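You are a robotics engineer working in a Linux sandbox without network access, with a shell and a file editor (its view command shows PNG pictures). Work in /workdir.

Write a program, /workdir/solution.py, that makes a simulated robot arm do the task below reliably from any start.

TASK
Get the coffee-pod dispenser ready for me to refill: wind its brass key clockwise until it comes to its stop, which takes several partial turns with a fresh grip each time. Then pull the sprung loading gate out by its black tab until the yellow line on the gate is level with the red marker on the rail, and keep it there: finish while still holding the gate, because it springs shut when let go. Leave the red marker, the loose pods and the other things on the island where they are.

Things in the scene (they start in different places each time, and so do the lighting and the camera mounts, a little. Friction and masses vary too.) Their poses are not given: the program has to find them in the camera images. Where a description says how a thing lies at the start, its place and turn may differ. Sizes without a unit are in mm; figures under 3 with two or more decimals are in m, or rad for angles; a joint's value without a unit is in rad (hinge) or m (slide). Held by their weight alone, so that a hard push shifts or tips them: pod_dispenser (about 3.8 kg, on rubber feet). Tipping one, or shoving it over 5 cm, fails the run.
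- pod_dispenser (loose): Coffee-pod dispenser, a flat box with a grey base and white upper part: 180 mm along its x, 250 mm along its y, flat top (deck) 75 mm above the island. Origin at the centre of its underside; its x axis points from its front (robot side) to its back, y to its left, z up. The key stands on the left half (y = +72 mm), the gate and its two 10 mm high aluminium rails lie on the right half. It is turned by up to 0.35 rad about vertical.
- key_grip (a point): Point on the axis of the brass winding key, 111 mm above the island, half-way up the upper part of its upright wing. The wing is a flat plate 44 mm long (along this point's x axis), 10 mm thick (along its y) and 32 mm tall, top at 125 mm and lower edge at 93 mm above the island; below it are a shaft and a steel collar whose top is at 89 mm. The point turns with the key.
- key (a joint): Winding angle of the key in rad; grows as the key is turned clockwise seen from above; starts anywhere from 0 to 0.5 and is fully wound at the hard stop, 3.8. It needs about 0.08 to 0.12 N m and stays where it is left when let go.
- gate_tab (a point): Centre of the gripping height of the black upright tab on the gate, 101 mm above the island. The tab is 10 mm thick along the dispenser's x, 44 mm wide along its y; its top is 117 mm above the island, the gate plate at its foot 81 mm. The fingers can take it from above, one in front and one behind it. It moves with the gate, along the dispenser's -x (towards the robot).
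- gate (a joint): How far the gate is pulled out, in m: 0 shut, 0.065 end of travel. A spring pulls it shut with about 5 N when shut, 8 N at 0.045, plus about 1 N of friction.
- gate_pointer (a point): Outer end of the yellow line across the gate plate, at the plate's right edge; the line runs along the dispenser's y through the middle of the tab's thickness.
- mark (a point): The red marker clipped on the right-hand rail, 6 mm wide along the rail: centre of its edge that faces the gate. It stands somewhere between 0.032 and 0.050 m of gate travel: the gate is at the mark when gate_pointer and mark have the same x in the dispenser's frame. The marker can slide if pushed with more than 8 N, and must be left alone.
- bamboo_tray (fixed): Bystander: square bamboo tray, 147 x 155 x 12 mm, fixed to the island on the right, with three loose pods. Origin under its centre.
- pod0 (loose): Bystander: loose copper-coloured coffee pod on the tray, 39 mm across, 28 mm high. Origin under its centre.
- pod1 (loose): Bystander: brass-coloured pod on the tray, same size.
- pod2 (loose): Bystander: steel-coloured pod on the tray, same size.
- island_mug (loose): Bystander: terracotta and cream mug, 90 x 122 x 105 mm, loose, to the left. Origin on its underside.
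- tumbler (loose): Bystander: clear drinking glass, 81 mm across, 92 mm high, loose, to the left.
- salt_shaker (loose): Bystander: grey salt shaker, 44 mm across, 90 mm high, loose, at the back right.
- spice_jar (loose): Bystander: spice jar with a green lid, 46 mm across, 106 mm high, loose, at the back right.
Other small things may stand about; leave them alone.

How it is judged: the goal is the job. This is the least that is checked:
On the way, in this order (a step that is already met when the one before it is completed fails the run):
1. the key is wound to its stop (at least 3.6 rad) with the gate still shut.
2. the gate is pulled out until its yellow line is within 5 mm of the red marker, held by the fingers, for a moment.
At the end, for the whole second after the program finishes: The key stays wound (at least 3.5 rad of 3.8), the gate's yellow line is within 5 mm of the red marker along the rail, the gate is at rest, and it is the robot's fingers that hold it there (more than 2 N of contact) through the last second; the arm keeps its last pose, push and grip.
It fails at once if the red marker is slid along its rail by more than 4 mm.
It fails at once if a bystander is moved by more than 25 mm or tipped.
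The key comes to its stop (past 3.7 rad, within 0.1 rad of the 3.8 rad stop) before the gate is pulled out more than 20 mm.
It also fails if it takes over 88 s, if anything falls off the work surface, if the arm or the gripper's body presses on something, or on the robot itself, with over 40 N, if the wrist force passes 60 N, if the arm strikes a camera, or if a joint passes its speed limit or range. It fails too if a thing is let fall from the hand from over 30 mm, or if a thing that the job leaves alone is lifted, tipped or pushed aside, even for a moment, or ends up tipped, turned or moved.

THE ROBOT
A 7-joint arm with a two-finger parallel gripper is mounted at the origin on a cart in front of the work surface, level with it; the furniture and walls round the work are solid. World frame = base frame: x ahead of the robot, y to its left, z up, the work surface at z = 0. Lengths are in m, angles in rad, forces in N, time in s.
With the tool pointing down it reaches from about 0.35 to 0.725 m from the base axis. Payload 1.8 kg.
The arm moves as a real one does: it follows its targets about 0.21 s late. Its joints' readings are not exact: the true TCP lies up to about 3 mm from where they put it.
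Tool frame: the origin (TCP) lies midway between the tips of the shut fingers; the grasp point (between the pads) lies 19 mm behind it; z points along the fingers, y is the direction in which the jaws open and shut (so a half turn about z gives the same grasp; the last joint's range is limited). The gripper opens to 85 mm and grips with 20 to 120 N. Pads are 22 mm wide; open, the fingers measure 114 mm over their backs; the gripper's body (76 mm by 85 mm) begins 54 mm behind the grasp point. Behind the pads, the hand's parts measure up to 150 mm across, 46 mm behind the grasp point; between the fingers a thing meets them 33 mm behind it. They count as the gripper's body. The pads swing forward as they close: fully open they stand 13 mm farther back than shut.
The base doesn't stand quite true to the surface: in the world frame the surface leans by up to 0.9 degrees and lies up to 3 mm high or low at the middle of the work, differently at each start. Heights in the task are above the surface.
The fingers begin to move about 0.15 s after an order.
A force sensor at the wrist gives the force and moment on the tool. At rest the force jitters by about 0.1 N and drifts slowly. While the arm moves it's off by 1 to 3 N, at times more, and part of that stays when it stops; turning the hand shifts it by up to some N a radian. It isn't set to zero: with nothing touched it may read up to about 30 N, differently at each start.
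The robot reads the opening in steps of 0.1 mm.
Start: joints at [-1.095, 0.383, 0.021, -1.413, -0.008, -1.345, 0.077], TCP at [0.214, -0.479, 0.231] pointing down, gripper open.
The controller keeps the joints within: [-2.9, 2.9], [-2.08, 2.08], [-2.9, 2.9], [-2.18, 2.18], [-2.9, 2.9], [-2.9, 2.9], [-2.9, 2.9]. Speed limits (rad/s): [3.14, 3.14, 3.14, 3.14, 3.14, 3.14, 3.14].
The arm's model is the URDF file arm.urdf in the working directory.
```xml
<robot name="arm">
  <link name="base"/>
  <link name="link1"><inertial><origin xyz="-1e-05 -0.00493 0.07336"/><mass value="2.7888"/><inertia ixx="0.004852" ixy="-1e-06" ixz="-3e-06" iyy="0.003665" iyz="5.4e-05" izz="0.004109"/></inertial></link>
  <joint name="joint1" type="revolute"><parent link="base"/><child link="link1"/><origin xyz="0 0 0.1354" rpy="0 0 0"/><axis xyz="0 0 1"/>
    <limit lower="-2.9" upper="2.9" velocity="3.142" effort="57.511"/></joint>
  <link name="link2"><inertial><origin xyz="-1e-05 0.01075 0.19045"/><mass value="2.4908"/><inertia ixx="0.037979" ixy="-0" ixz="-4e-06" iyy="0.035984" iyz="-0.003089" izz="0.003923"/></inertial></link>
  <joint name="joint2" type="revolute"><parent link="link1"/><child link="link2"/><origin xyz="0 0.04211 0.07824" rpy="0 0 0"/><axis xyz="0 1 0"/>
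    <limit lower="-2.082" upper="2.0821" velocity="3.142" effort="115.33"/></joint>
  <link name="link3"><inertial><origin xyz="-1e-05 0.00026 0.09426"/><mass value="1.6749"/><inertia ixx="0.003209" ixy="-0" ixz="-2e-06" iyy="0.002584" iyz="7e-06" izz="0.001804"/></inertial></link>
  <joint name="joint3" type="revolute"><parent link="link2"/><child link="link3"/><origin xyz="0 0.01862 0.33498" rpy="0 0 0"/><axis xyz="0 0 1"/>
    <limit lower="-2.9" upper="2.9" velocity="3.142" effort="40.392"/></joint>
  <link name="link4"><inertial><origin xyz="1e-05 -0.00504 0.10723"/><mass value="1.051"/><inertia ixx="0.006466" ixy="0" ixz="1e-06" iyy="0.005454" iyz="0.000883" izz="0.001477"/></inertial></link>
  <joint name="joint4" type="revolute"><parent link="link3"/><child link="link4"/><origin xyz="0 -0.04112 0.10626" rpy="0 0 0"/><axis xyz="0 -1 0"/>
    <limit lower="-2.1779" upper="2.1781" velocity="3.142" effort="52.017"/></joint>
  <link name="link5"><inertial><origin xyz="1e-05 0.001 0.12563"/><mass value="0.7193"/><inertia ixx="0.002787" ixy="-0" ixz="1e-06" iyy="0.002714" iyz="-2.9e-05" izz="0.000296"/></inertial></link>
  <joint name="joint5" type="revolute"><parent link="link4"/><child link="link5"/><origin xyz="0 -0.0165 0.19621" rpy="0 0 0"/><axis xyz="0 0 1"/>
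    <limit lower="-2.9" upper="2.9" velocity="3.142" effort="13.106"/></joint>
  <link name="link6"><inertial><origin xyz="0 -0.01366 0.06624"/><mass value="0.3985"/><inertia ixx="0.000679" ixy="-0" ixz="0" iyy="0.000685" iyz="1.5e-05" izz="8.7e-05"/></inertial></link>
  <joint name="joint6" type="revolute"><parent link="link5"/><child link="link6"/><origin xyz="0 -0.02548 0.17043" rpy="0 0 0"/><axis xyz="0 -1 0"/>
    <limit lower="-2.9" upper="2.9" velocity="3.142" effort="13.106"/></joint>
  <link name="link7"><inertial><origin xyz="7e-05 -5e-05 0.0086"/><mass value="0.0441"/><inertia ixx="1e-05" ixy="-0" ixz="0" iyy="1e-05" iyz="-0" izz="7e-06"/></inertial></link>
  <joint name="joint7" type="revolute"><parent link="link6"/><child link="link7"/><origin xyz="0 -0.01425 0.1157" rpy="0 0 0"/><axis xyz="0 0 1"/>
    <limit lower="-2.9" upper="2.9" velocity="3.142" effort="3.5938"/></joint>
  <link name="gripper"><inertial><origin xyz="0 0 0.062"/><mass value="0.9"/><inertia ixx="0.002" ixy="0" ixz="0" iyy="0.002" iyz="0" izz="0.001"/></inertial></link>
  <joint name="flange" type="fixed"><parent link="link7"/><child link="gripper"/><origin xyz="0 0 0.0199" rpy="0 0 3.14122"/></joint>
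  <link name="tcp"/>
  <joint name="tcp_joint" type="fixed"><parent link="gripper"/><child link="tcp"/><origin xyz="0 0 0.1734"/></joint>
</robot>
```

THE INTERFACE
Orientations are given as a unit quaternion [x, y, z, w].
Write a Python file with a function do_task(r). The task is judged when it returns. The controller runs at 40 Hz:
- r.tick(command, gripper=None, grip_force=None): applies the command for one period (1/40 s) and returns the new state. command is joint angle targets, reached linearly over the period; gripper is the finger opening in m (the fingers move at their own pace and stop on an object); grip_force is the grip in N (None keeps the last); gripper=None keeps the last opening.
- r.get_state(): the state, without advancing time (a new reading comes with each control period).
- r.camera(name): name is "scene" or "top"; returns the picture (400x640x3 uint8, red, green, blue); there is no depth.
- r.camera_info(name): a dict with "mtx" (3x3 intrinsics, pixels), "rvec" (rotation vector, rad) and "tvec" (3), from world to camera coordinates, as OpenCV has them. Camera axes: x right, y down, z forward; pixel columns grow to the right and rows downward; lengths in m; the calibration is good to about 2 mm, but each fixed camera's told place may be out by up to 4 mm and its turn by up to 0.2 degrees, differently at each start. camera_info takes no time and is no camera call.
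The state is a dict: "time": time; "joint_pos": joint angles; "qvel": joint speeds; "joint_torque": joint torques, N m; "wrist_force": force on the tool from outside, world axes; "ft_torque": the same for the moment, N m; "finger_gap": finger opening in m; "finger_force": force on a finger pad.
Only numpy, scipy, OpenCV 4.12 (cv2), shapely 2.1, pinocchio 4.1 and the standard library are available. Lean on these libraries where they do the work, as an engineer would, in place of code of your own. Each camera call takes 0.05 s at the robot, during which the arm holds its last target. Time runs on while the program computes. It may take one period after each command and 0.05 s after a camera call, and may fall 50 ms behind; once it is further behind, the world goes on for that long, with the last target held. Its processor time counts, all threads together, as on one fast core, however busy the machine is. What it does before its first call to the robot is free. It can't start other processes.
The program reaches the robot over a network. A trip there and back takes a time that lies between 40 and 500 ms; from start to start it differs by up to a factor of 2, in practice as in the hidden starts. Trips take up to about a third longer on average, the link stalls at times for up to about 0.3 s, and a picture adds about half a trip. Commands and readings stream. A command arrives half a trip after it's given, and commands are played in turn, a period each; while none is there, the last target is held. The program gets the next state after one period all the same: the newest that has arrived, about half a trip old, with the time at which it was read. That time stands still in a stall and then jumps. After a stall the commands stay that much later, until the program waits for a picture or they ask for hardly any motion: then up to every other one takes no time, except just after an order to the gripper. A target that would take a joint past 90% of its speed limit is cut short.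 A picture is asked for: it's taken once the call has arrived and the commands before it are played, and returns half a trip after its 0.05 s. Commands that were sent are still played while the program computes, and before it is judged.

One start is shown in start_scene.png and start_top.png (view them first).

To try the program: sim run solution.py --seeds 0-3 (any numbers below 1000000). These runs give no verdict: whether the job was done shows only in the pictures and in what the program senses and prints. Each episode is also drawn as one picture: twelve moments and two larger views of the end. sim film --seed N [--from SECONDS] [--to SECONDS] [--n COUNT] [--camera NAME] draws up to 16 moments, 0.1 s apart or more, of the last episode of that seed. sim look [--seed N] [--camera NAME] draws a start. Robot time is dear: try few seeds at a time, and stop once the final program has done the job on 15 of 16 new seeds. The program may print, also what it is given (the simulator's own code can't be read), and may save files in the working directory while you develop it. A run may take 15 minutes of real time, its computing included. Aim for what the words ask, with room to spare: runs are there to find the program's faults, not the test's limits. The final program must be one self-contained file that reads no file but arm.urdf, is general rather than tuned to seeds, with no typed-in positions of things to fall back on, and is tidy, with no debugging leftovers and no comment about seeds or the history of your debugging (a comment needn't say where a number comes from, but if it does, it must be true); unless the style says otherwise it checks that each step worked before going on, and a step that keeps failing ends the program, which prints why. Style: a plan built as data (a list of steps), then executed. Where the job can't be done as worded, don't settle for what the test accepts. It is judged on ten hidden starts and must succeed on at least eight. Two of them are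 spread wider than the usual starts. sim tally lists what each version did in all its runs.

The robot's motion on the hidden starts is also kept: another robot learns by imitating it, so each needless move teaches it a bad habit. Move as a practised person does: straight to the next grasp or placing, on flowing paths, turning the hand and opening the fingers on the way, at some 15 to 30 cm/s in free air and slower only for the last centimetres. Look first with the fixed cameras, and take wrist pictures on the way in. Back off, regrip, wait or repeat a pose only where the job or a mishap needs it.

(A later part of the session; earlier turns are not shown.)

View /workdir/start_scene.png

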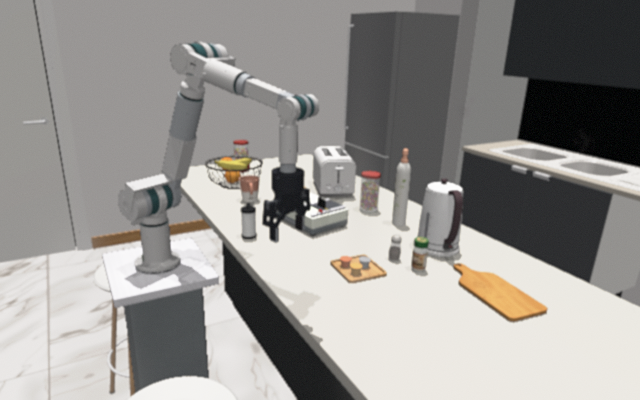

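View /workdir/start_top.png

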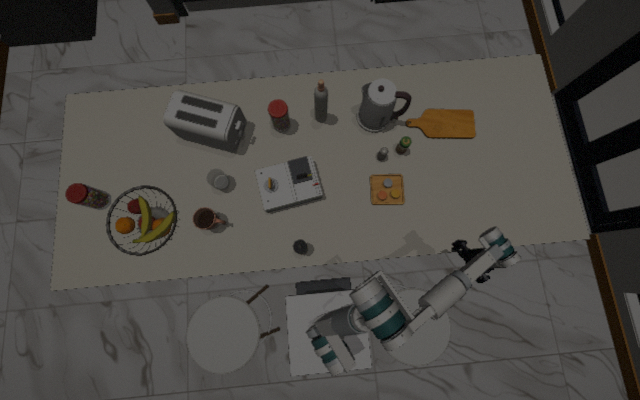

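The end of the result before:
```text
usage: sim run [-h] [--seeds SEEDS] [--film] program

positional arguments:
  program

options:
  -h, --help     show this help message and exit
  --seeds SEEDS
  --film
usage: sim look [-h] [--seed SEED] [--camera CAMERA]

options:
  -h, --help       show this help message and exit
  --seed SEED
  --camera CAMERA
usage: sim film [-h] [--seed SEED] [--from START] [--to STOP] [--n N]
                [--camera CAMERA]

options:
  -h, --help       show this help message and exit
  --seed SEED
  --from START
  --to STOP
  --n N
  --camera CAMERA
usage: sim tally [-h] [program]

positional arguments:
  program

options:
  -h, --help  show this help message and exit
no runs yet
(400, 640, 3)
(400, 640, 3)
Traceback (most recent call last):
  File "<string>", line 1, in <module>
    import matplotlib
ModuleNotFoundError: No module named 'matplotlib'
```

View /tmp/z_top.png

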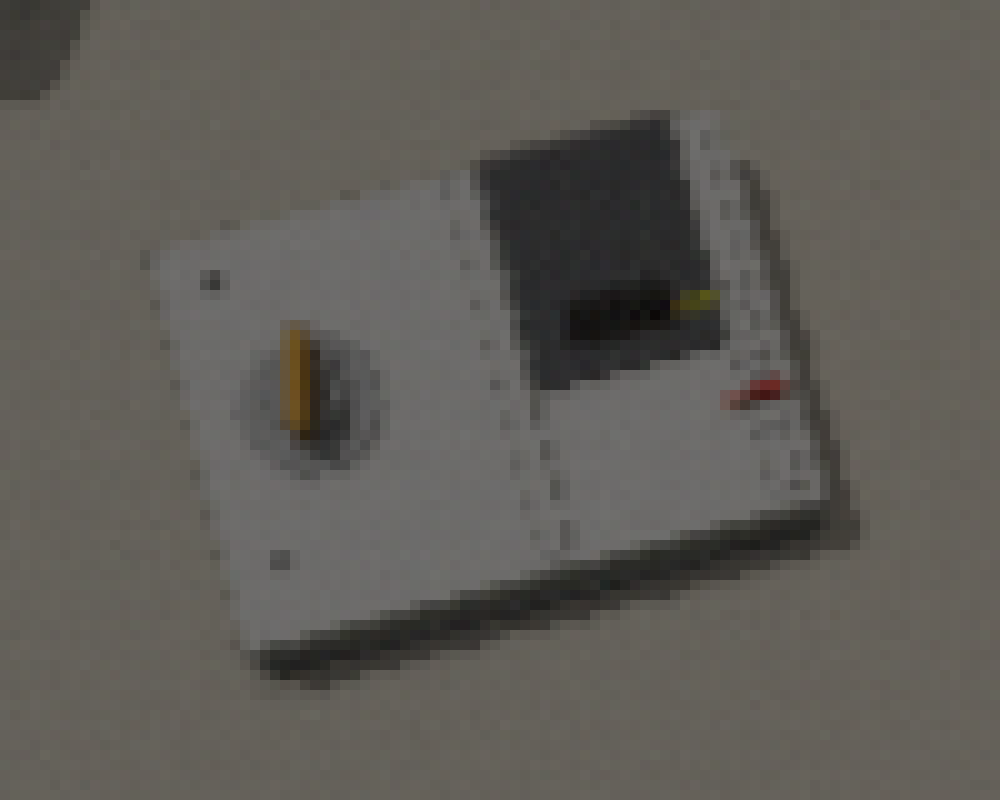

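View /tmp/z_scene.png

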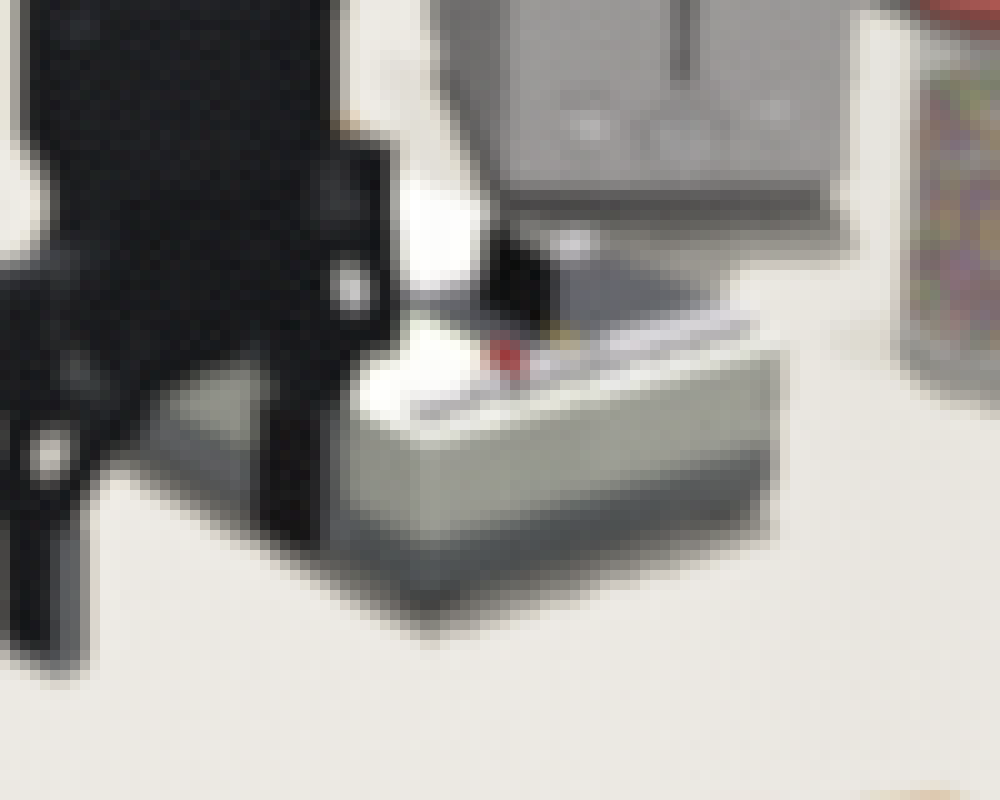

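```bash
cd /workdir; time sim look --seed 1 --camera top; sim look --seed 2; ls pics
```

```text
picture: /workdir/pics/look_1.png
picture: /workdir/pics/look_2.png
look_1.png
look_2.png

real	0m3.691s
user	0m0.017s
sys	0m0.008s
```

View /workdir/pics/look_1.png

View /workdir/pics/look_2.png

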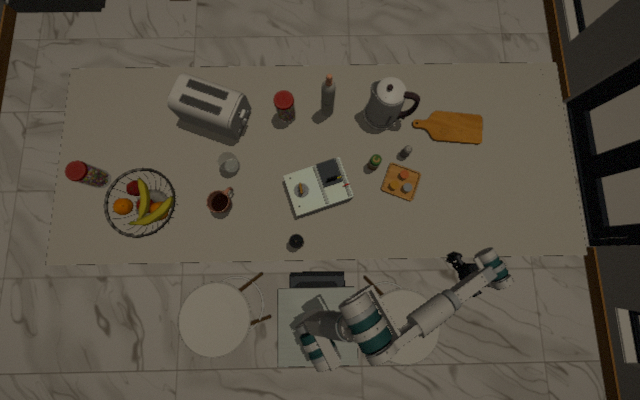

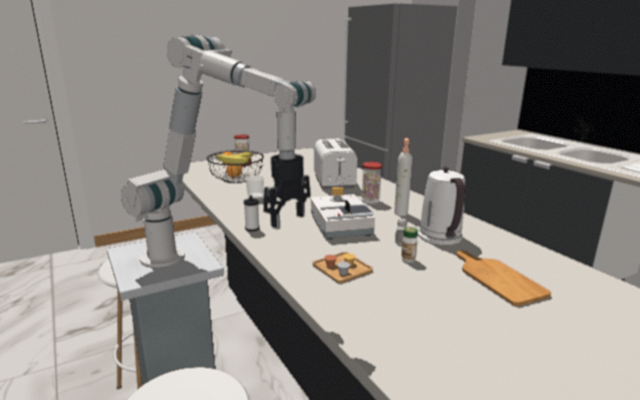

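```bash
cd /workdir; mkdir -p dev/data; cat > dev/grab.py <<'E'
import numpy as np, pickle, time, os
def do_task(r):
    d={'s':r.get_state()}
    for c in ('top','scene'):
        d[c+'_info']=r.camera_info(c)
    d['top']=[r.camera('top') for _ in range(2)]
    d['scene']=[r.camera('scene')]
    d['s1']=r.tick(d['s']['joint_pos'])
    n=len(os.listdir('/workdir/dev/data'))
    key=int(abs(d['top_info']['tvec'][0])*1e7)
    pickle.dump(d,open(f'/workdir/dev/data/g_{key}.pkl','wb'))
    print(key,d['s'],d['s1']['time'],d['top_info'],d['scene_info'])
E
time sim run dev/grab.py --seeds 0-5; ls dev/data pics
```

```text
seed 0: ran (2.09 s)
  peaks (forces smoothed over 0.04 s; joint_speed as a share of its limit): {'wrist_N': 0.12, 'joint_speed': 0.01}
  printed:
    43556 {'time': 0.0, 'joint_pos': array([-1.09188892,  0.38331481,  0.02576413, -1.41723025,  0.00395013,
           -1.34759049,  0.07136914]), 'qvel': array([-0.00222818, -0.00136387, -0.00135937,  0.00036388,  0.0170042 ,
            0.00434585,  0.0007581 ]), 'joint_torque': array([-2.61617040e-01, -2.20814695e+01, -8.74982113e-01,  7.34828631e+00,
           -3.95579682e-01,  1.07813971e-02,  6.14350467e-03]), 'wrist_force': array([ 2.32018452,  4.15484543, -6.93993843]), 'ft_torque': array([ 0.12686287, -0.01139279,  0.03409444]), 'finger_force': 0.0, 'finger_gap': 0.085432} 0.6667 {'mtx': array([[331.83687459,   0.        , 319.8391617 ],
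           [  0.        , 331.83687459, 191.76082332],
           [  0.        ,   0.        ,   1.        ]]), 'rvec': array([ 2.10679749, -2.11460443,  0.20932425]), 'tvec': array([0.00435562, 0.56769912, 1.3258759 ])} {'mtx': array([[457.55704252,   0.        , 315.62668162],
           [  0.        , 457.55704252, 206.0731433 ],
           [  0.        ,   0.        ,   1.        ]]), 'rvec': array([ 1.85538429, -0.51416832,  0.31602528]), 'tvec': array([-0.47641938,  0.18616407,  1.45998798])}
seed 1: ran (2.15 s)
  peaks (forces smoothed over 0.04 s; joint_speed as a share of its limit): {'wrist_N': 0.42, 'joint_speed': 0.01}
  printed:
    69717 {'time': 0.0, 'joint_pos': array([-1.09723544,  0.38339035,  0.02551997, -1.41728663,  0.0026155 ,
           -1.34425776,  0.07614844]), 'qvel': array([-0.00147581, -0.00117531,  0.00300293,  0.00232046,  0.01754471,
            0.00317114,  0.00085215]), 'joint_torque': array([ 2.19145906e-01, -2.23021757e+01, -6.86400757e-01,  7.38896966e+00,
           -3.61810086e-01,  6.02684055e-02,  6.05841173e-03]), 'wrist_force': array([ 0.53458595, -4.17807482, -1.79541562]), 'ft_torque': array([ 0.01082115, -0.00512601,  0.00109954]), 'finger_force': 0.0, 'finger_gap': 0.085432} 0.7167 {'mtx': array([[331.83687459,   0.        , 319.8391617 ],
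           [  0.        , 331.83687459, 191.76082332],
           [  0.        ,   0.        ,   1.        ]]), 'rvec': array([ 2.11682728, -2.15648979,  0.18779372]), 'tvec': array([-0.00697174,  0.53815335,  1.33953063])} {'mtx': array([[457.55704252,   0.        , 315.62668162],
           [  0.        , 457.55704252, 206.0731433 ],
           [  0.        ,   0.        ,   1.        ]]), 'rvec': array([ 1.87650654, -0.50410194,  0.33156991]), 'tvec': array([-0.49678596,  0.18660621,  1.43785727])}
seed 2: ran (1.99 s)
  peaks (forces smoothed over 0.04 s; joint_speed as a share of its limit): {'wrist_N': 0.21, 'joint_speed': 0.01}
  printed:
    64599 {'time': 0.0, 'joint_pos': array([-1.09215618e+00,  3.83416558e-01,  2.58891920e-02, -1.41727652e+00,
           -1.21851679e-03, -1.34689181e+00,  7.84788284e-02]), 'qvel': array([ 0.00750694, -0.00013826,  0.00142532, -0.00048253,  0.02102181,
            0.0001715 ,  0.00037052]), 'joint_torque': array([-4.50402709e-01, -2.22499284e+01, -9.87209925e-01,  7.37301178e+00,
           -3.95223816e-01, -9.26722574e-02, -1.02677769e-03]), 'wrist_force': array([-0.17619698, -1.41357934, -6.01345422]), 'ft_torque': array([ 0.04214612, -0.08513933,  0.017644  ]), 'finger_force': 0.0, 'finger_gap': 0.085432} 0.5917 {'mtx': array([[331.83687459,   0.        , 319.8391617 ],
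           [  0.        , 331.83687459, 191.76082332],
           [  0.        ,   0.        ,   1.        ]]), 'rvec': array([ 2.0761912 , -2.14036344,  0.19651605]), 'tvec': array([0.00645993, 0.55074062, 1.35033936])} {'mtx': array([[457.55704252,   0.        , 315.62668162],
           [  0.        , 457.55704252, 206.0731433 ],
           [  0.        ,   0.        ,   1.        ]]), 'rvec': array([ 1.86924294, -0.48548943,  0.34483258]), 'tvec': array([-0.48723967,  0.16384276,  1.46410833])}
seed 3: ran (2.33 s)
  peaks (forces smoothed over 0.04 s; joint_speed as a share of its limit): {'wrist_N': 0.67, 'joint_speed': 0.02}
  printed:
    11802 {'time': 0.0, 'joint_pos': array([-1.09170898,  0.38334083,  0.0258003 , -1.4136399 ,  0.00291571,
           -1.34305058,  0.08138425]), 'qvel': array([-0.00634854, -0.00084125, -0.00622723, -0.00062916, -0.00275629,
            0.00172669,  0.00022834]), 'joint_torque': array([-5.63873731e-01, -2.24151380e+01, -1.05101377e+00,  1.07708387e+01,
           -3.89820141e-01,  9.21336190e-03,  7.39970241e-03]), 'wrist_force': array([2.02712685, 0.13939312, 0.47749416]), 'ft_torque': array([-0.0039583 , -0.02943099,  0.01258011]), 'finger_force': 0.0, 'finger_gap': 0.085432} 0.8583 {'mtx': array([[331.83687459,   0.        , 319.8391617 ],
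           [  0.        , 331.83687459, 191.76082332],
           [  0.        ,   0.        ,   1.        ]]), 'rvec': array([ 2.09663174, -2.12474414,  0.20446732]), 'tvec': array([-1.18028228e-03,  5.48087021e-01,  1.34061225e+00])} {'mtx': array([[457.55704252,   0.        , 315.62668162],
           [  0.        , 457.55704252, 206.0731433 ],
           [  0.        ,   0.        ,   1.        ]]), 'rvec': array([ 1.8754569 , -0.44759603,  0.36590968]), 'tvec': array([-0.48013657,  0.1596171 ,  1.4529908 ])}
seed 4: ran (2.06 s)
  peaks (forces smoothed over 0.04 s; joint_speed as a share of its limit): {'wrist_N': 0.14, 'joint_speed': 0.01}
  printed:
    208683 {'time': 0.0, 'joint_pos': array([-1.09724333,  0.38333607,  0.02562021, -1.41367506,  0.00394174,
           -1.34414756,  0.07548415]), 'qvel': array([-2.17728804e-04, -1.12661132e-03, -4.36544236e-04,  6.54318023e-04,
           -4.27849148e-03, -8.40406711e-04, -6.85964397e-05]), 'joint_torque': array([ 7.97570728e-02, -2.22548956e+01, -7.22676667e-01,  1.07305557e+01,
           -3.69937571e-01, -1.36986925e-02, -2.66140581e-03]), 'wrist_force': array([-5.21238827, -0.57017198, -1.49951954]), 'ft_torque': array([-0.01868477,  0.13951981,  0.0438338 ]), 'finger_force': 0.0, 'finger_gap': 0.085432} 0.6417 {'mtx': array([[331.83687459,   0.        , 319.8391617 ],
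           [  0.        , 331.83687459, 191.76082332],
           [  0.        ,   0.        ,   1.        ]]), 'rvec': array([ 2.04243087, -2.19391538,  0.21528299]), 'tvec': array([0.02086837, 0.57353402, 1.32349802])} {'mtx': array([[457.55704252,   0.        , 315.62668162],
           [  0.        , 457.55704252, 206.0731433 ],
           [  0.        ,   0.        ,   1.        ]]), 'rvec': array([ 1.8990799 , -0.49895071,  0.33575933]), 'tvec': array([-0.4922812 ,  0.17391321,  1.44860694])}
seed 5: ran (1.96 s)
  peaks (forces smoothed over 0.04 s; joint_speed as a share of its limit): {'wrist_N': 0.26, 'joint_speed': 0.01}
  printed:
    70906 {'time': 0.0, 'joint_pos': array([-1.09183915,  0.38331007,  0.02573027, -1.41368368,  0.00370178,
           -1.34768002,  0.07706664]), 'qvel': array([ 2.95615969e-05, -2.54505610e-03,  2.19879073e-03,  1.12454046e-03,
            2.50205380e-02, -2.51944883e-03, -1.18440751e-03]), 'joint_torque': array([-3.32262018e-01, -2.19860097e+01, -8.97038393e-01,  1.07044548e+01,
           -4.03483359e-01, -4.37075783e-02,  8.83096676e-03]), 'wrist_force': array([ 0.82407468, -4.84083294, -0.99233959]), 'ft_torque': array([-0.33088188, -0.02742775, -0.12950653]), 'finger_force': 0.0, 'finger_gap': 0.085432} 0.5583 {'mtx': array([[331.83687459,   0.        , 319.8391617 ],
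           [  0.        , 331.83687459, 191.76082332],
           [  0.        ,   0.        ,   1.        ]]), 'rvec': array([ 2.06540662, -2.1433111 ,  0.20927558]), 'tvec': array([0.00709061, 0.55891983, 1.34687791])} {'mtx': array([[457.55704252,   0.        , 315.62668162],
           [  0.        , 457.55704252, 206.0731433 ],
           [  0.        ,   0.        ,   1.        ]]), 'rvec': array([ 1.84313176, -0.51039272,  0.33731649]), 'tvec': array([-0.49015176,  0.20332227,  1.42652526])}
seed 0 drawn, picture: /workdir/pics/film_6_0.png
seed 1 drawn, picture: /workdir/pics/film_6_1.png
seed 2 drawn, picture: /workdir/pics/film_6_2.png
seed 3 drawn, picture: /workdir/pics/film_6_3.png
seed 4 drawn, picture: /workdir/pics/film_6_4.png
seed 5 drawn, picture: /workdir/pics/film_6_5.png
6 run
dev/data:
g_11802.pkl
g_208683.pkl
g_43556.pkl
g_64599.pkl
g_69717.pkl
g_70906.pkl

pics:
film_6_0.png
film_6_1.png
film_6_2.png
film_6_3.png
film_6_4.png
film_6_5.png
look_1.png
look_2.png

real	0m19.314s
user	0m0.017s
sys	0m0.008s
```

View /workdir/pics/film_6_0.png

```bash
cd /workdir/dev; i=0; for k in 43556 69717 64599 11802 208683 70906; do mv data/g_$k.pkl data/s$i.pkl; i=$((i+1)); done
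cat > rect.py <<'E'
import numpy as np, pickle, cv2
def rect(im,info,z,x0,x1,y0,y1,res,interp=cv2.INTER_CUBIC):
    xs=np.arange(x1,x0,-res); ys=np.arange(y1,y0,-res)
    X,Y=np.meshgrid(xs,ys,indexing='ij')
    R=cv2.Rodrigues(np.array(info['rvec']))[0]
    P=np.stack([X,Y,0*X+z],-1)@R.T+info['tvec']
    uv=P@info['mtx'].T; uv=(uv[...,:2]/uv[...,2:]).astype(np.float32)
    return cv2.remap(im,uv[...,0],uv[...,1],interp)
if __name__=='__main__':
    o=[];o2=[]
    for s in range(6):
        d=pickle.load(open(f'data/s{s}.pkl','rb'))
        R=cv2.Rodrigues(d['top_info']['rvec'])[0]; print(-R.T@d['top_info']['tvec'],end=' ')
        R=cv2.Rodrigues(d['scene_info']['rvec'])[0]; print(-R.T@d['scene_info']['tvec'], np.std(d['top'][0].astype(float)-d['top'][1])/1.41)
        a=rect(d['top'][0],d['top_info'],.081,.36,.76,-.2,.25,.00075)
        o.append(np.clip(a*1.6,0,255).astype(np.uint8)[...,::-1])
        o2.append(cv2.resize(d['scene'][0][165:255,280:400,::-1],None,fx=5,fy=5,interpolation=cv2.INTER_CUBIC))
    cv2.imwrite('/tmp/a.png',np.vstack([np.hstack(o[:3]),np.hstack(o[3:])]))
    cv2.imwrite('/tmp/b.png',np.vstack([np.hstack(o2[:3]),np.hstack(o2[3:])]))
E
python3 rect.py
```

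View /tmp/a.png

View /tmp/b.png

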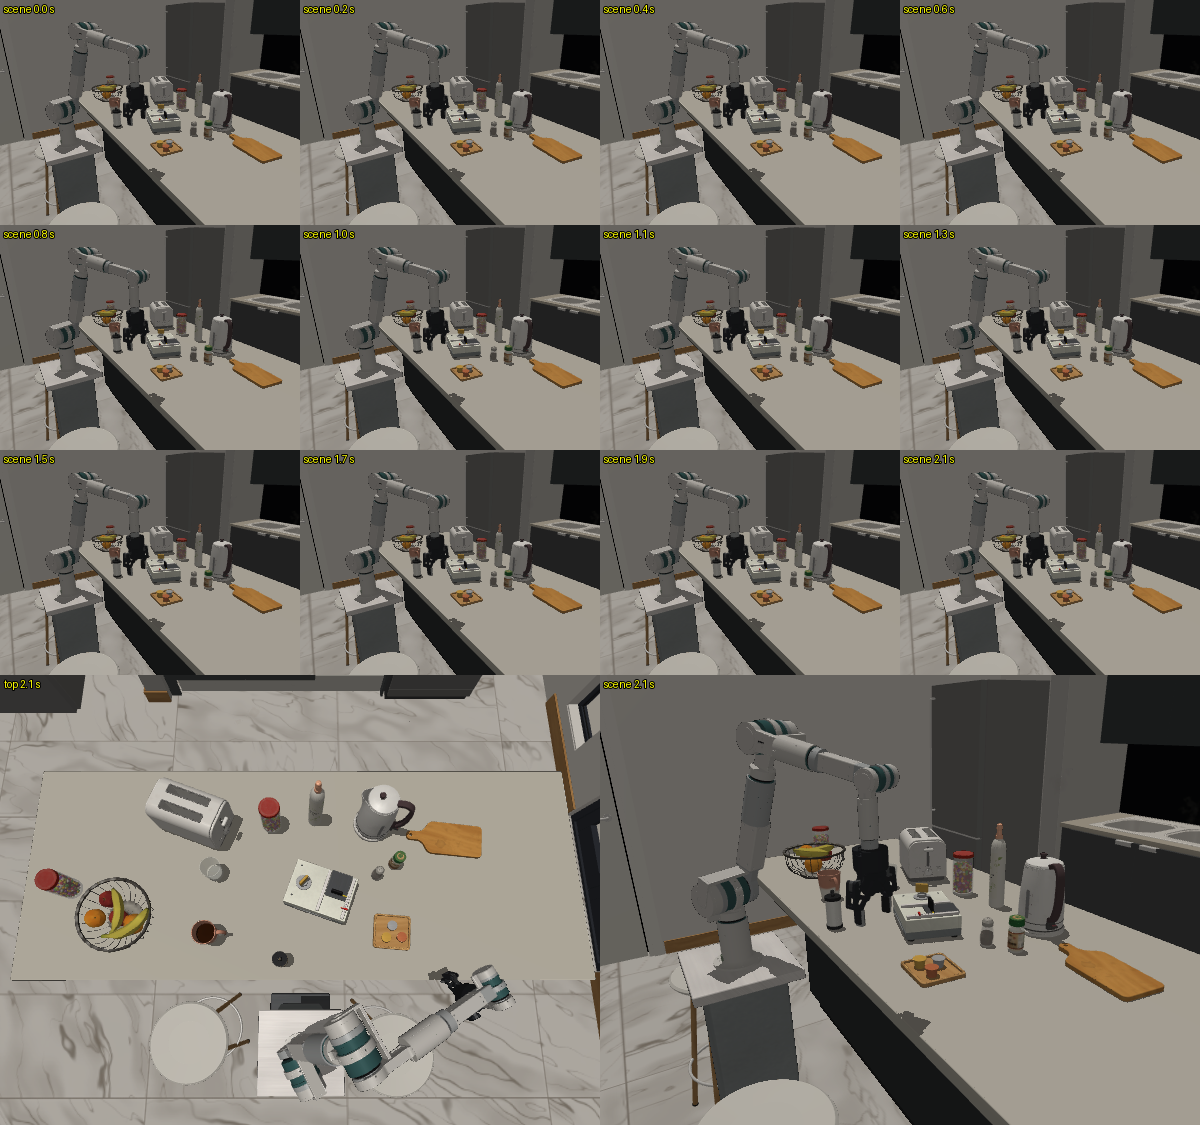

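```text
[ 0.28665698 -0.0065889   1.41351778] [-0.21573705 -1.38773949  0.64871721] 1.5810202117196759
[ 0.30604374 -0.00507614  1.41078397] [-0.19231399 -1.36392841  0.67213564] 1.613599752941487
[ 0.26927398 -0.02772306  1.43300255] [-0.22167213 -1.39104871  0.65092634] 1.6052187664490305
[ 0.26729853 -0.01951335  1.42331047] [-0.22087742 -1.37582082  0.6523199 ] 1.61833205812481
[ 0.30272181 -0.00401208  1.41044928] [-0.19824605 -1.35972418  0.69490813] 1.6406242931610553
[ 0.26451235 -0.02567629  1.4338395 ] [-0.20978066 -1.36426075  0.64136392] 1.684556107923933
```

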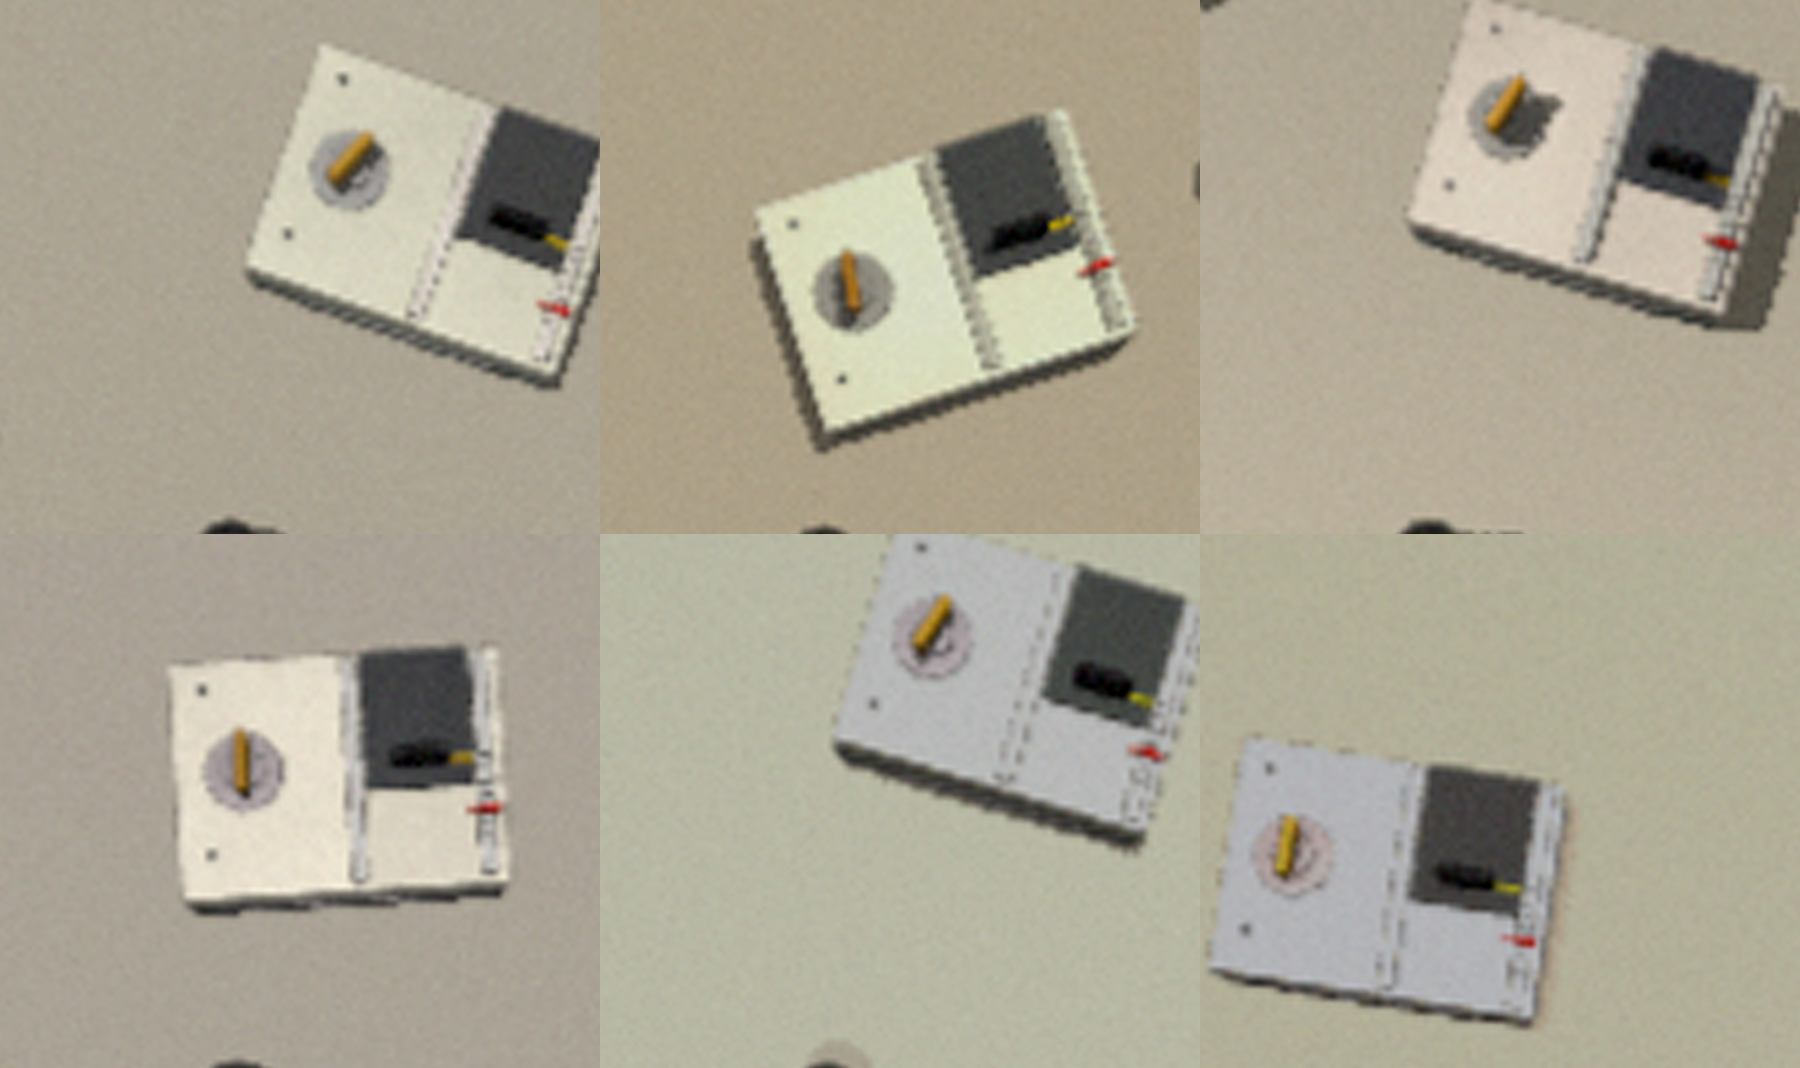

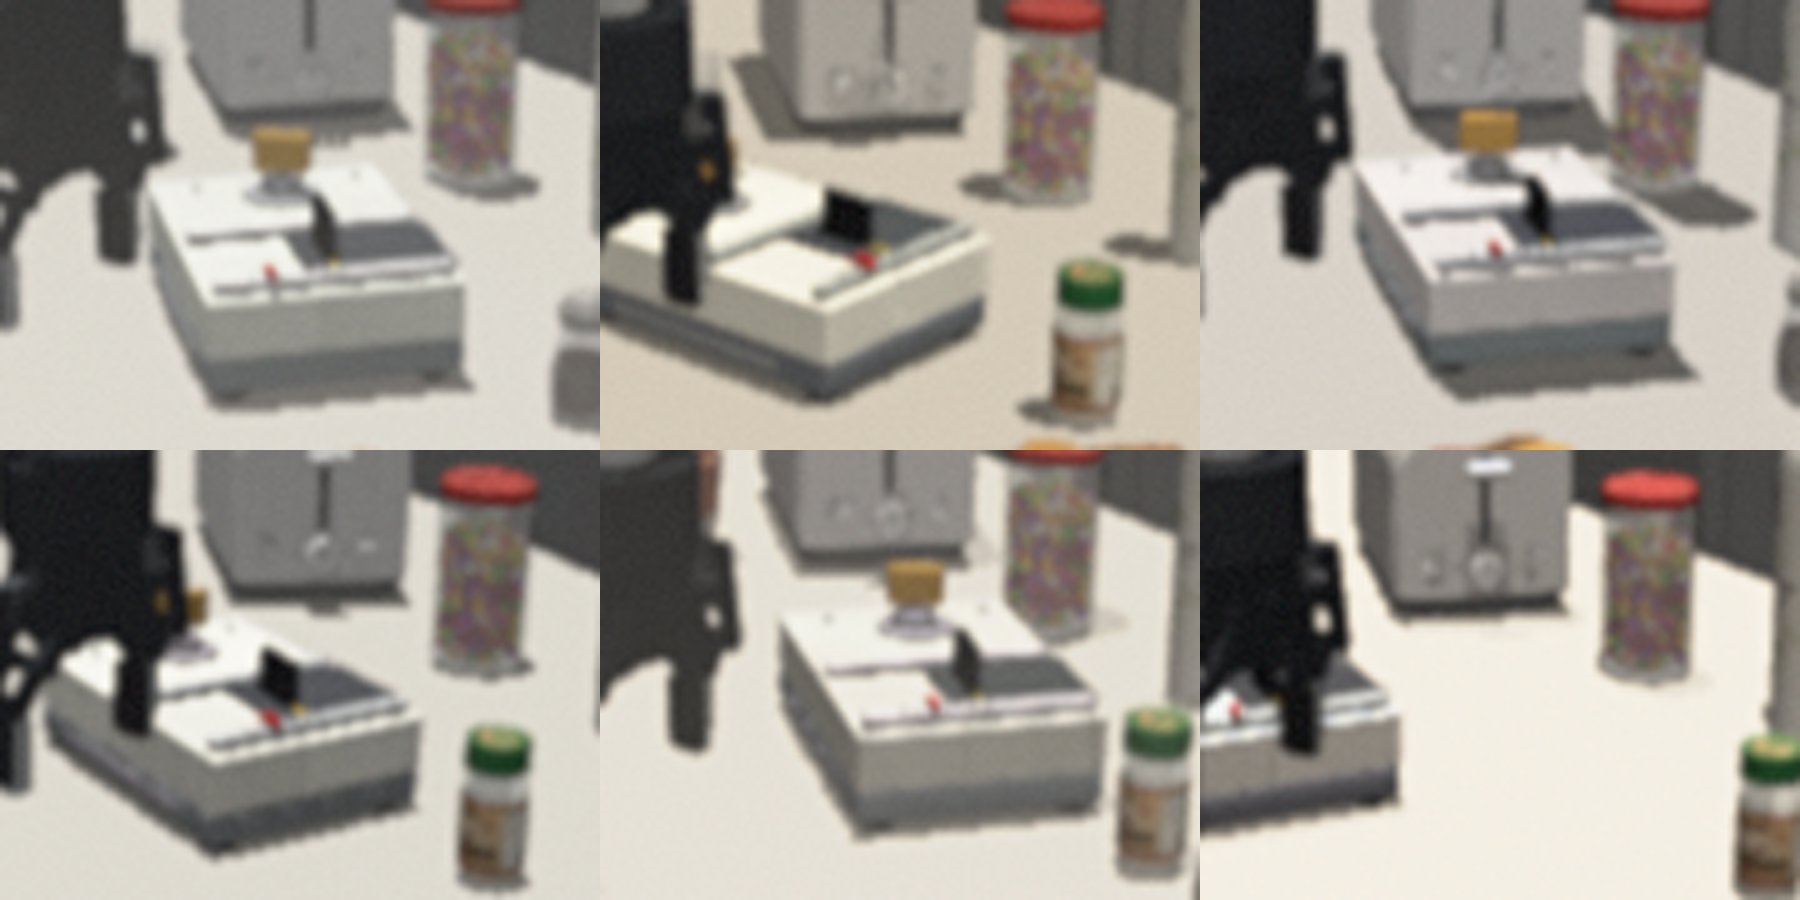

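```bash
cd /workdir/dev; cat > geo.py <<'E'
import numpy as np, pickle, cv2, time
from scipy.optimize import least_squares
from scipy.special import ndtr
def proj(info,P):
    R=cv2.Rodrigues(np.array(info['rvec']))[0]
    uv=(P@R.T+info['tvec'])@info['mtx'].T
    return uv[...,:2]/uv[...,2:]
def rz(a): c,s=np.cos(a),np.sin(a); return np.array([[c,-s,0],[s,c,0],[0,0,1]])
def box(x0,x1,y0,y1,z0,z1): return np.array([[x,y,z] for x in(x0,x1) for y in (y0,y1) for z in (z0,z1)])
def disc(cx,cy,r,z): a=np.arange(16)*np.pi/8; return np.c_[cx+r*np.cos(a),cy+r*np.sin(a),0*a+z]
G=dict(hx=.09,hy=.125,px0=-.012,px1=.089,py0=-.1,py1=-.016,tx=.008,ty=-.058,kx=0.,ky=.072,dx=0.,dy=.072,dr=.03,my0=-.118,my1=-.098,lx=.008,lw=.002,sig=.6)
def parts(g,key,m):
    wing=lambda z0,z1: box(-.022,.022,-.005,.005,z0,z1)@rz(-key).T+[g['kx'],g['ky'],0]
    return [box(-g['hx'],g['hx'],-g['hy'],g['hy'],0.005,.075),box(-g['hx'],g['hx'],-g['hy'],g['hy'],.075,.075),
      box(g['px0'],g['px1'],g['py0'],g['py1'],.075,.081),box(g['lx']-g['lw'],g['lx']+g['lw'],g['py0'],g['ty'],.081,.081),
      box(g['tx']-.005,g['tx']+.005,g['ty']-.022,g['ty']+.022,.081,.117),disc(g['dx'],g['dy'],g['dr'],.076),
      wing(.093,.125),wing(.125,.125),box(g['lx']-m-.003,g['lx']-m+.003,g['my0'],g['my1'],.085,.088)]
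def cover(uv,px,sig):
    h=uv[cv2.convexHull(uv.astype(np.float32),returnPoints=False)[:,0]]
    e=np.roll(h,-1,0)-h; n=np.c_[-e[:,1],e[:,0]]/np.linalg.norm(e,axis=1)[:,None]
    d=px@n.T-(n*h).sum(1)
    o=np.zeros(len(px)); k=d.min(1)>-3
    o[k]=ndtr(d[k].min(1)/sig)
    return o
def resid(p,g,info,px,col,full=False):
    free=np.ones(len(px));A=[]
    for P in parts(g,p[3],p[4])[::-1]:
        c=cover(proj(info,P@rz(p[2]).T+[p[0],p[1],0]),px,g['sig'])
        A.append(free*c);free=free*(1-c)
    A=np.array(A+[free]).T
    C=np.linalg.solve(A.T@A+1e-6*np.eye(A.shape[1]),A.T@col)
    return (A@C if full else (A@C-col).ravel())
init=[(.598,-.078,-.36,.45),(.543,-.01,.34,.5),(.648,-.045,-.27,.2),(.578,0,.05,.05),(.665,-.07,-.3,.3),(.5,.11,-.14,0.05)]
if __name__=='__main__':
    D=[]
    for s in range(6):
        d=pickle.load(open(f'data/s{s}.pkl','rb'));info=d['top_info'];im=d['top'][0].astype(float)
        p=np.r_[init[s],.04]
        for it in range(2):
            m=np.zeros((400,640),np.uint8);cv2.fillConvexPoly(m,cv2.convexHull(proj(info,box(-.11,.11,-.14,.14,.075,.075)@rz(p[2]).T+[p[0],p[1],0]).astype(np.int32)),1)
            v,u=np.nonzero(m);px=np.c_[u,v].astype(float);col=im[v,u]
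            p=least_squares(resid,p,args=(dict(G,sig=[2,.6][it]),info,px,col),x_scale=[1e-3,1e-3,.01,.05,1e-3],loss='soft_l1',f_scale=5,diff_step=None,max_nfev=25).x
        print(p.round(4));D.append((p,info,px,col,im))
    names=[k for k in G if k not in('dy',)]
    def f(x):
        g=dict(G,**dict(zip(names,x[30:])))
        return np.concatenate([resid(x[5*i:5*i+5],g,*D[i][1:4]) for i in range(6)])
    G['dy']=.072
    x=least_squares(f,np.r_[np.concatenate([d[0] for d in D]),[G[k] for k in names]],x_scale='jac',loss='soft_l1',f_scale=5,max_nfev=20).x
    g=dict(G,**dict(zip(names,x[30:])));print({k:round(float(v),4) for k,v in g.items()});print(x[:30].reshape(6,5).round(4))
    out=[]
    for i in range(6):
        p,info,px,col,im=D[i];p=x[5*i:5*i+5]
        X,Y=np.meshgrid(np.arange(.12,-.12,-.00025),np.arange(.15,-.15,-.00025),indexing='ij')
        uv=proj(info,np.stack([X,Y,0*X+.081],-1)@rz(p[2]).T+[p[0],p[1],0]).astype(np.float32)
        a=cv2.remap(im,uv[...,0],uv[...,1],cv2.INTER_CUBIC);out.append(a/np.median(a[300:600,450:550].reshape(-1,3),0)*200)
    a=np.clip(np.mean(out,0),0,255).astype(np.uint8)[...,::-1].copy()
    cv2.imwrite('/tmp/a.png',a)
E
OMP_NUM_THREADS=1 python3 geo.py
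python3 - <<'E'
import pinocchio as pin, numpy as np
m=pin.buildModelFromUrdf('/workdir/arm.urdf');d=m.createData()
q=np.array([-1.095, 0.383, 0.021, -1.413, -0.008, -1.345, 0.077])
pin.framesForwardKinematics(m,d,q);print(d.oMf[m.getFrameId('tcp')])
E
```

View /tmp/a.png

```text
[ 0.6037 -0.0793 -0.3497  0.4607  0.0498]
[ 0.5585 -0.0104  0.2996  0.1958  0.0405]
[ 0.646  -0.0489 -0.297   0.3942  0.0475]
[ 0.582  -0.0056  0.052   0.0593  0.0434]
[ 0.6566 -0.0677 -0.3051  0.2715  0.0395]
[ 0.5033  0.1093 -0.1666  0.0405  0.0393]
{'hx': 0.0897, 'hy': 0.1245, 'px0': -0.0148, 'px1': 0.0879, 'py0': -0.1036, 'py1': -0.0175, 'tx': 0.0043, 'ty': -0.0605, 'kx': 0.0019, 'ky': 0.0707, 'dx': 0.0051, 'dy': 0.072, 'dr': 0.0301, 'my0': -0.1179, 'my1': -0.0988, 'lx': 0.0057, 'lw': 0.0026, 'sig': 0.6762}
[[ 0.6045 -0.078  -0.3395  0.4899  0.0488]
 [ 0.5585 -0.0096  0.3127  0.2374  0.0398]
 [ 0.6467 -0.0474 -0.2876  0.4334  0.0465]
 [ 0.5821 -0.0043  0.0601  0.0713  0.042 ]
 [ 0.6573 -0.0662 -0.2936  0.2664  0.0385]
 [ 0.5038  0.1105 -0.1547  0.067   0.0386]]
  R =
    0.408156    -0.912912  0.000365632
   -0.912912    -0.408156 -0.000570868
 0.000670387 -0.000100786           -1
  p =  0.214432 -0.479406  0.231614
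```

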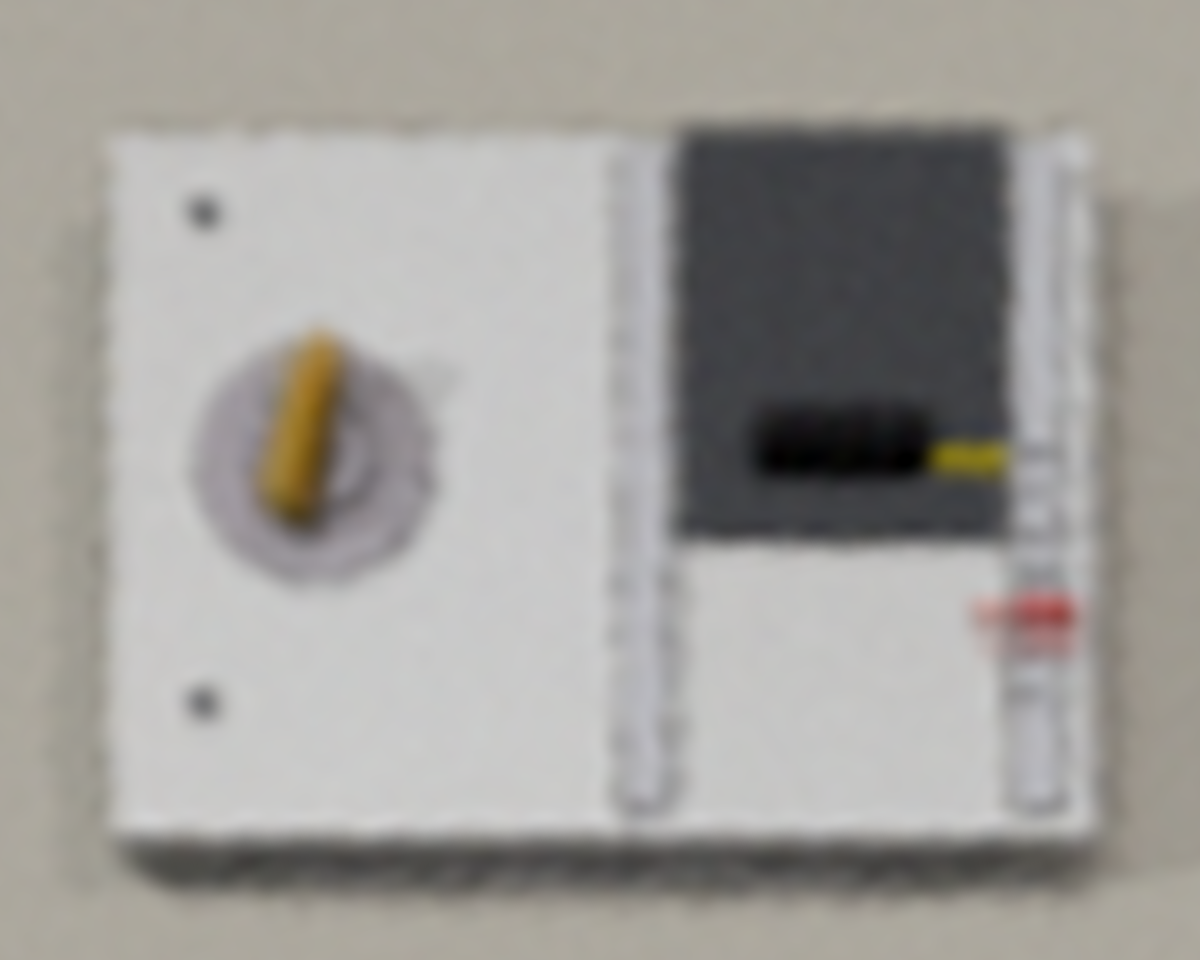

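```bash
cd /workdir/dev; cat > vis.py <<'E'
from dataclasses import dataclass

import cv2
import numpy as np
import pinocchio as pin
from scipy.optimize import least_squares
from scipy.special import ndtr

KEY_AXIS = np.array([0.005, 0.072, 0.0])
TAB_AXIS = np.array([0.005, -0.060, 0.0])
BODY = (-0.089, 0.089, -0.1245, 0.1245, 0.005, 0.075)
PLATE = (-0.015, 0.087, -0.103, -0.017, 0.081, 0.081)
LINE = (0.0025, 0.0075, -0.102, -0.060, 0.081, 0.081)
TAB = (-0.005, 0.005, -0.022, 0.022, 0.081, 0.117)
WING = (-0.022, 0.022, -0.005, 0.005, 0.093, 0.125)
SHAFT = (-0.007, 0.007, -0.007, 0.007, 0.076, 0.093)
DIAL_RADIUS, DIAL_Z = 0.030, 0.076
MARK_Y, MARK_Z = (-0.118, -0.103), 0.088
MARK_TRAVEL = (0.032, 0.050)


class StepFailed(Exception):
    pass


def rot_z(angle):
    return pin.rpy.rpyToMatrix(0.0, 0.0, float(angle))


def corners(box):
    return np.array([[x, y, z] for x in box[0:2] for y in box[2:4] for z in box[4:6]])


def top_face(box):
    return corners(box)[1::2]


class View:
    def __init__(self, image, info):
        self.image = image.astype(np.float32)
        self.info = info
        self.rotation = cv2.Rodrigues(np.asarray(info["rvec"], float))[0]

    def project(self, points):
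        uvw = (points @ self.rotation.T + np.ravel(self.info["tvec"])) @ np.transpose(self.info["mtx"])
        return uvw[..., :2] / uvw[..., 2:]

    def sample(self, points):
        uv = self.project(points).astype(np.float32)
        return cv2.remap(self.image, uv[..., 0], uv[..., 1], cv2.INTER_LINEAR)

    def pixels_within(self, points):
        mask = np.zeros(self.image.shape[:2], np.uint8)
        cv2.fillConvexPoly(mask, cv2.convexHull(np.round(self.project(points)).astype(np.int32)), 1)
        rows, cols = np.nonzero(mask)
        return np.c_[cols, rows].astype(float), self.image[rows, cols].astype(float)


def to_world(pose, points):
    return np.asarray(points) @ rot_z(pose[2]).T + [pose[0], pose[1], 0.0]


def grid(xs, ys, z):
    x, y = np.meshgrid(xs, ys, indexing="ij")
    return np.stack([x, y, np.full_like(x, z)], axis=-1)


def search_dispenser(view):
    cell = 0.004
    deck = grid(np.arange(BODY[0] + cell, BODY[1], cell), np.arange(BODY[2] + cell, BODY[3], cell), 0.0)
    inside = lambda p, b: (b[0] < p[..., 0]) & (p[..., 0] < b[1]) & (b[2] < p[..., 1]) & (p[..., 1] < b[3])
    template = np.ones(deck.shape[:2] + (3,), np.float32)
    template[inside(deck, PLATE)] = 0.35
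    template[inside(deck - TAB_AXIS, TAB)] = 0.1
    template[np.linalg.norm(deck - KEY_AXIS, axis=-1) < DIAL_RADIUS] = 0.8
    template[np.linalg.norm(deck - KEY_AXIS, axis=-1) < 0.012] = (0.8, 0.6, 0.3)
    span = np.arange(-0.42, 0.42, cell)
    best = (-1.0, None)
    for yaw in np.arange(-0.6, 0.61, 0.075):
        points = to_world((0.56, 0.0, yaw), grid(span, span, PLATE[5]))
        scores = cv2.matchTemplate(view.sample(points), template, cv2.TM_CCOEFF_NORMED)
        _, score, _, (col, row) = cv2.minMaxLoc(scores)
        if score > best[0]:
            origin = points[row, col] - rot_z(yaw) @ deck[0, 0]
            best = (score, np.array([origin[0], origin[1], yaw]))
    return best


def coverage(outline, pixels, blur):
    hull = outline[cv2.convexHull(outline.astype(np.float32), returnPoints=False)[:, 0]]
    edges = np.roll(hull, -1, axis=0) - hull
    normals = np.c_[-edges[:, 1], edges[:, 0]] / np.linalg.norm(edges, axis=1)[:, None]
    depth = (normals @ pixels.T - (normals * hull).sum(axis=1)[:, None]).min(axis=0)
    return ndtr(depth / blur)


def paint(view, pose, shapes, pixels, colours, blur):
    uncovered, shares = np.ones(len(pixels)), []
    for shape in shapes:
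        cover = coverage(view.project(to_world(pose, shape)), pixels, blur)
        shares.append(uncovered * cover)
        uncovered = uncovered * (1.0 - cover)
    shares = np.array(shares + [uncovered])
    palette = np.linalg.solve(shares @ shares.T + 1e-6 * np.eye(len(shares)), shares @ colours)
    return (shares.T @ palette - colours).ravel(), palette


def dispenser_shapes(key):
    rim = np.linspace(0.0, 2 * np.pi, 16, endpoint=False)
    dial = np.c_[DIAL_RADIUS * np.cos(rim), DIAL_RADIUS * np.sin(rim), np.full(16, DIAL_Z)]
    turn = rot_z(-key).T
    return [top_face(WING) @ turn + KEY_AXIS, corners(WING) @ turn + KEY_AXIS, corners(SHAFT) + KEY_AXIS,
            dial + KEY_AXIS, corners(TAB) + TAB_AXIS, top_face(LINE), top_face(PLATE), top_face(BODY), corners(BODY)]


def fit_dispenser(view, pose):
    pixels, colours = view.pixels_within(to_world(pose, top_face(BODY) * [1.1, 1.08, 1.0]))
    misfit = lambda p: paint(view, p, dispenser_shapes(p[3]), pixels, colours, 0.7)[0]
    fit = least_squares(misfit, np.r_[pose, 0.25], x_scale=[0.001, 0.001, 0.01, 0.1],
                        loss="soft_l1", f_scale=5.0, ftol=1e-4, max_nfev=15)
    return fit.x, paint(view, fit.x, dispenser_shapes(fit.x[3]), pixels, colours, 0.7)[1]


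def marker_travel(view, pose, white):
    travel = np.arange(MARK_TRAVEL[0] - 0.014, MARK_TRAVEL[1] + 0.014, 0.0005)
    strip = grid(TAB_AXIS[0] - travel, np.linspace(*MARK_Y, 12), MARK_Z)
    rgb = view.sample(to_world(pose, strip)).mean(axis=1) / white
    redness = rgb[:, 0] - rgb[:, 1:].mean(axis=1)
    redness -= np.median(redness)
    weight = np.clip(redness - 0.25 * redness.max(), 0.0, None)
    return weight @ travel / weight.sum(), redness.max()
E
cat > tv.py <<'E'
from vis import *
import pickle,time,glob
for f in sorted(glob.glob('data/s*.pkl')):
    d=pickle.load(open(f,'rb'))
    for im in d['top']:
        t=time.process_time()
        v=View(im,d['top_info']);sc,p=search_dispenser(v);t1=time.process_time()
        x,pal=fit_dispenser(v,p)
        print(f,round(sc,2),p.round(3),x.round(4),np.round(marker_travel(v,x,pal[7]),4),(pal[0]/pal[7]).round(2),round(t1-t,2),round(time.process_time()-t1,2))
    v=View(d['scene'][0],d['scene_info']); print('   scene',np.round(marker_travel(v,x,np.ones(3)*230),4))
E
OMP_NUM_THREADS=1 python3 tv.py
```

```text
data/s0.pkl 0.92 [ 0.608 -0.078 -0.375] [ 0.6041 -0.0781 -0.3409  0.4523] [0.0475 0.4312] [0.94 0.77 0.42] 0.1 0.04
data/s0.pkl 0.92 [ 0.608 -0.078 -0.375] [ 0.604  -0.0781 -0.3411  0.4532] [0.0475 0.4338] [0.94 0.77 0.42] 0.09 0.03
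   scene [0.0472 0.1093]
data/s1.pkl 0.88 [ 0.561 -0.012  0.3  ] [ 0.5584 -0.0097  0.3106  0.2009] [0.0379 0.5019] [0.79 0.53 0.18] 0.09 0.03
data/s1.pkl 0.88 [ 0.561 -0.012  0.3  ] [ 0.5584 -0.0097  0.3105  0.2281] [0.0378 0.4928] [0.78 0.53 0.18] 0.09 0.03
   scene [0.0275 0.2399]
data/s2.pkl 0.89 [ 0.647 -0.047 -0.3  ] [ 0.6463 -0.0471 -0.2906  0.324 ] [0.0444 0.5137] [0.99 0.81 0.44] 0.09 0.02
data/s2.pkl 0.89 [ 0.647 -0.047 -0.3  ] [ 0.6463 -0.0471 -0.2902  0.325 ] [0.0445 0.5049] [0.99 0.82 0.45] 0.09 0.02
   scene [0.0504 0.2065]
data/s3.pkl 0.92 [ 0.582 -0.006  0.075] [ 0.5815 -0.0047  0.0586  0.0465] [0.0395 0.3838] [0.79 0.62 0.31] 0.09 0.03
data/s3.pkl 0.92 [ 0.582 -0.006  0.075] [ 0.5815 -0.0047  0.0587  0.0494] [0.0395 0.3808] [0.78 0.62 0.31] 0.09 0.04
   scene [0.043  0.2549]
data/s4.pkl 0.93 [ 0.657 -0.067 -0.3  ] [ 0.6574 -0.0668 -0.2941  0.2455] [0.0375 0.5062] [1.06 0.84 0.34] 0.09 0.02
data/s4.pkl 0.94 [ 0.657 -0.067 -0.3  ] [ 0.6574 -0.0668 -0.2944  0.24  ] [0.0375 0.5263] [1.06 0.84 0.34] 0.09 0.02
   scene [0.0374 0.107 ]
data/s5.pkl 0.94 [ 0.505  0.11  -0.15 ] [ 0.5033  0.11   -0.1539  0.0596] [0.038  0.5028] [1.03 0.88 0.37] 0.09 0.03
data/s5.pkl 0.94 [ 0.505  0.11  -0.15 ] [ 0.5032  0.1101 -0.1538  0.0603] [0.038  0.4986] [1.03 0.88 0.38] 0.09 0.03
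   scene [0.0377 0.2617]
```

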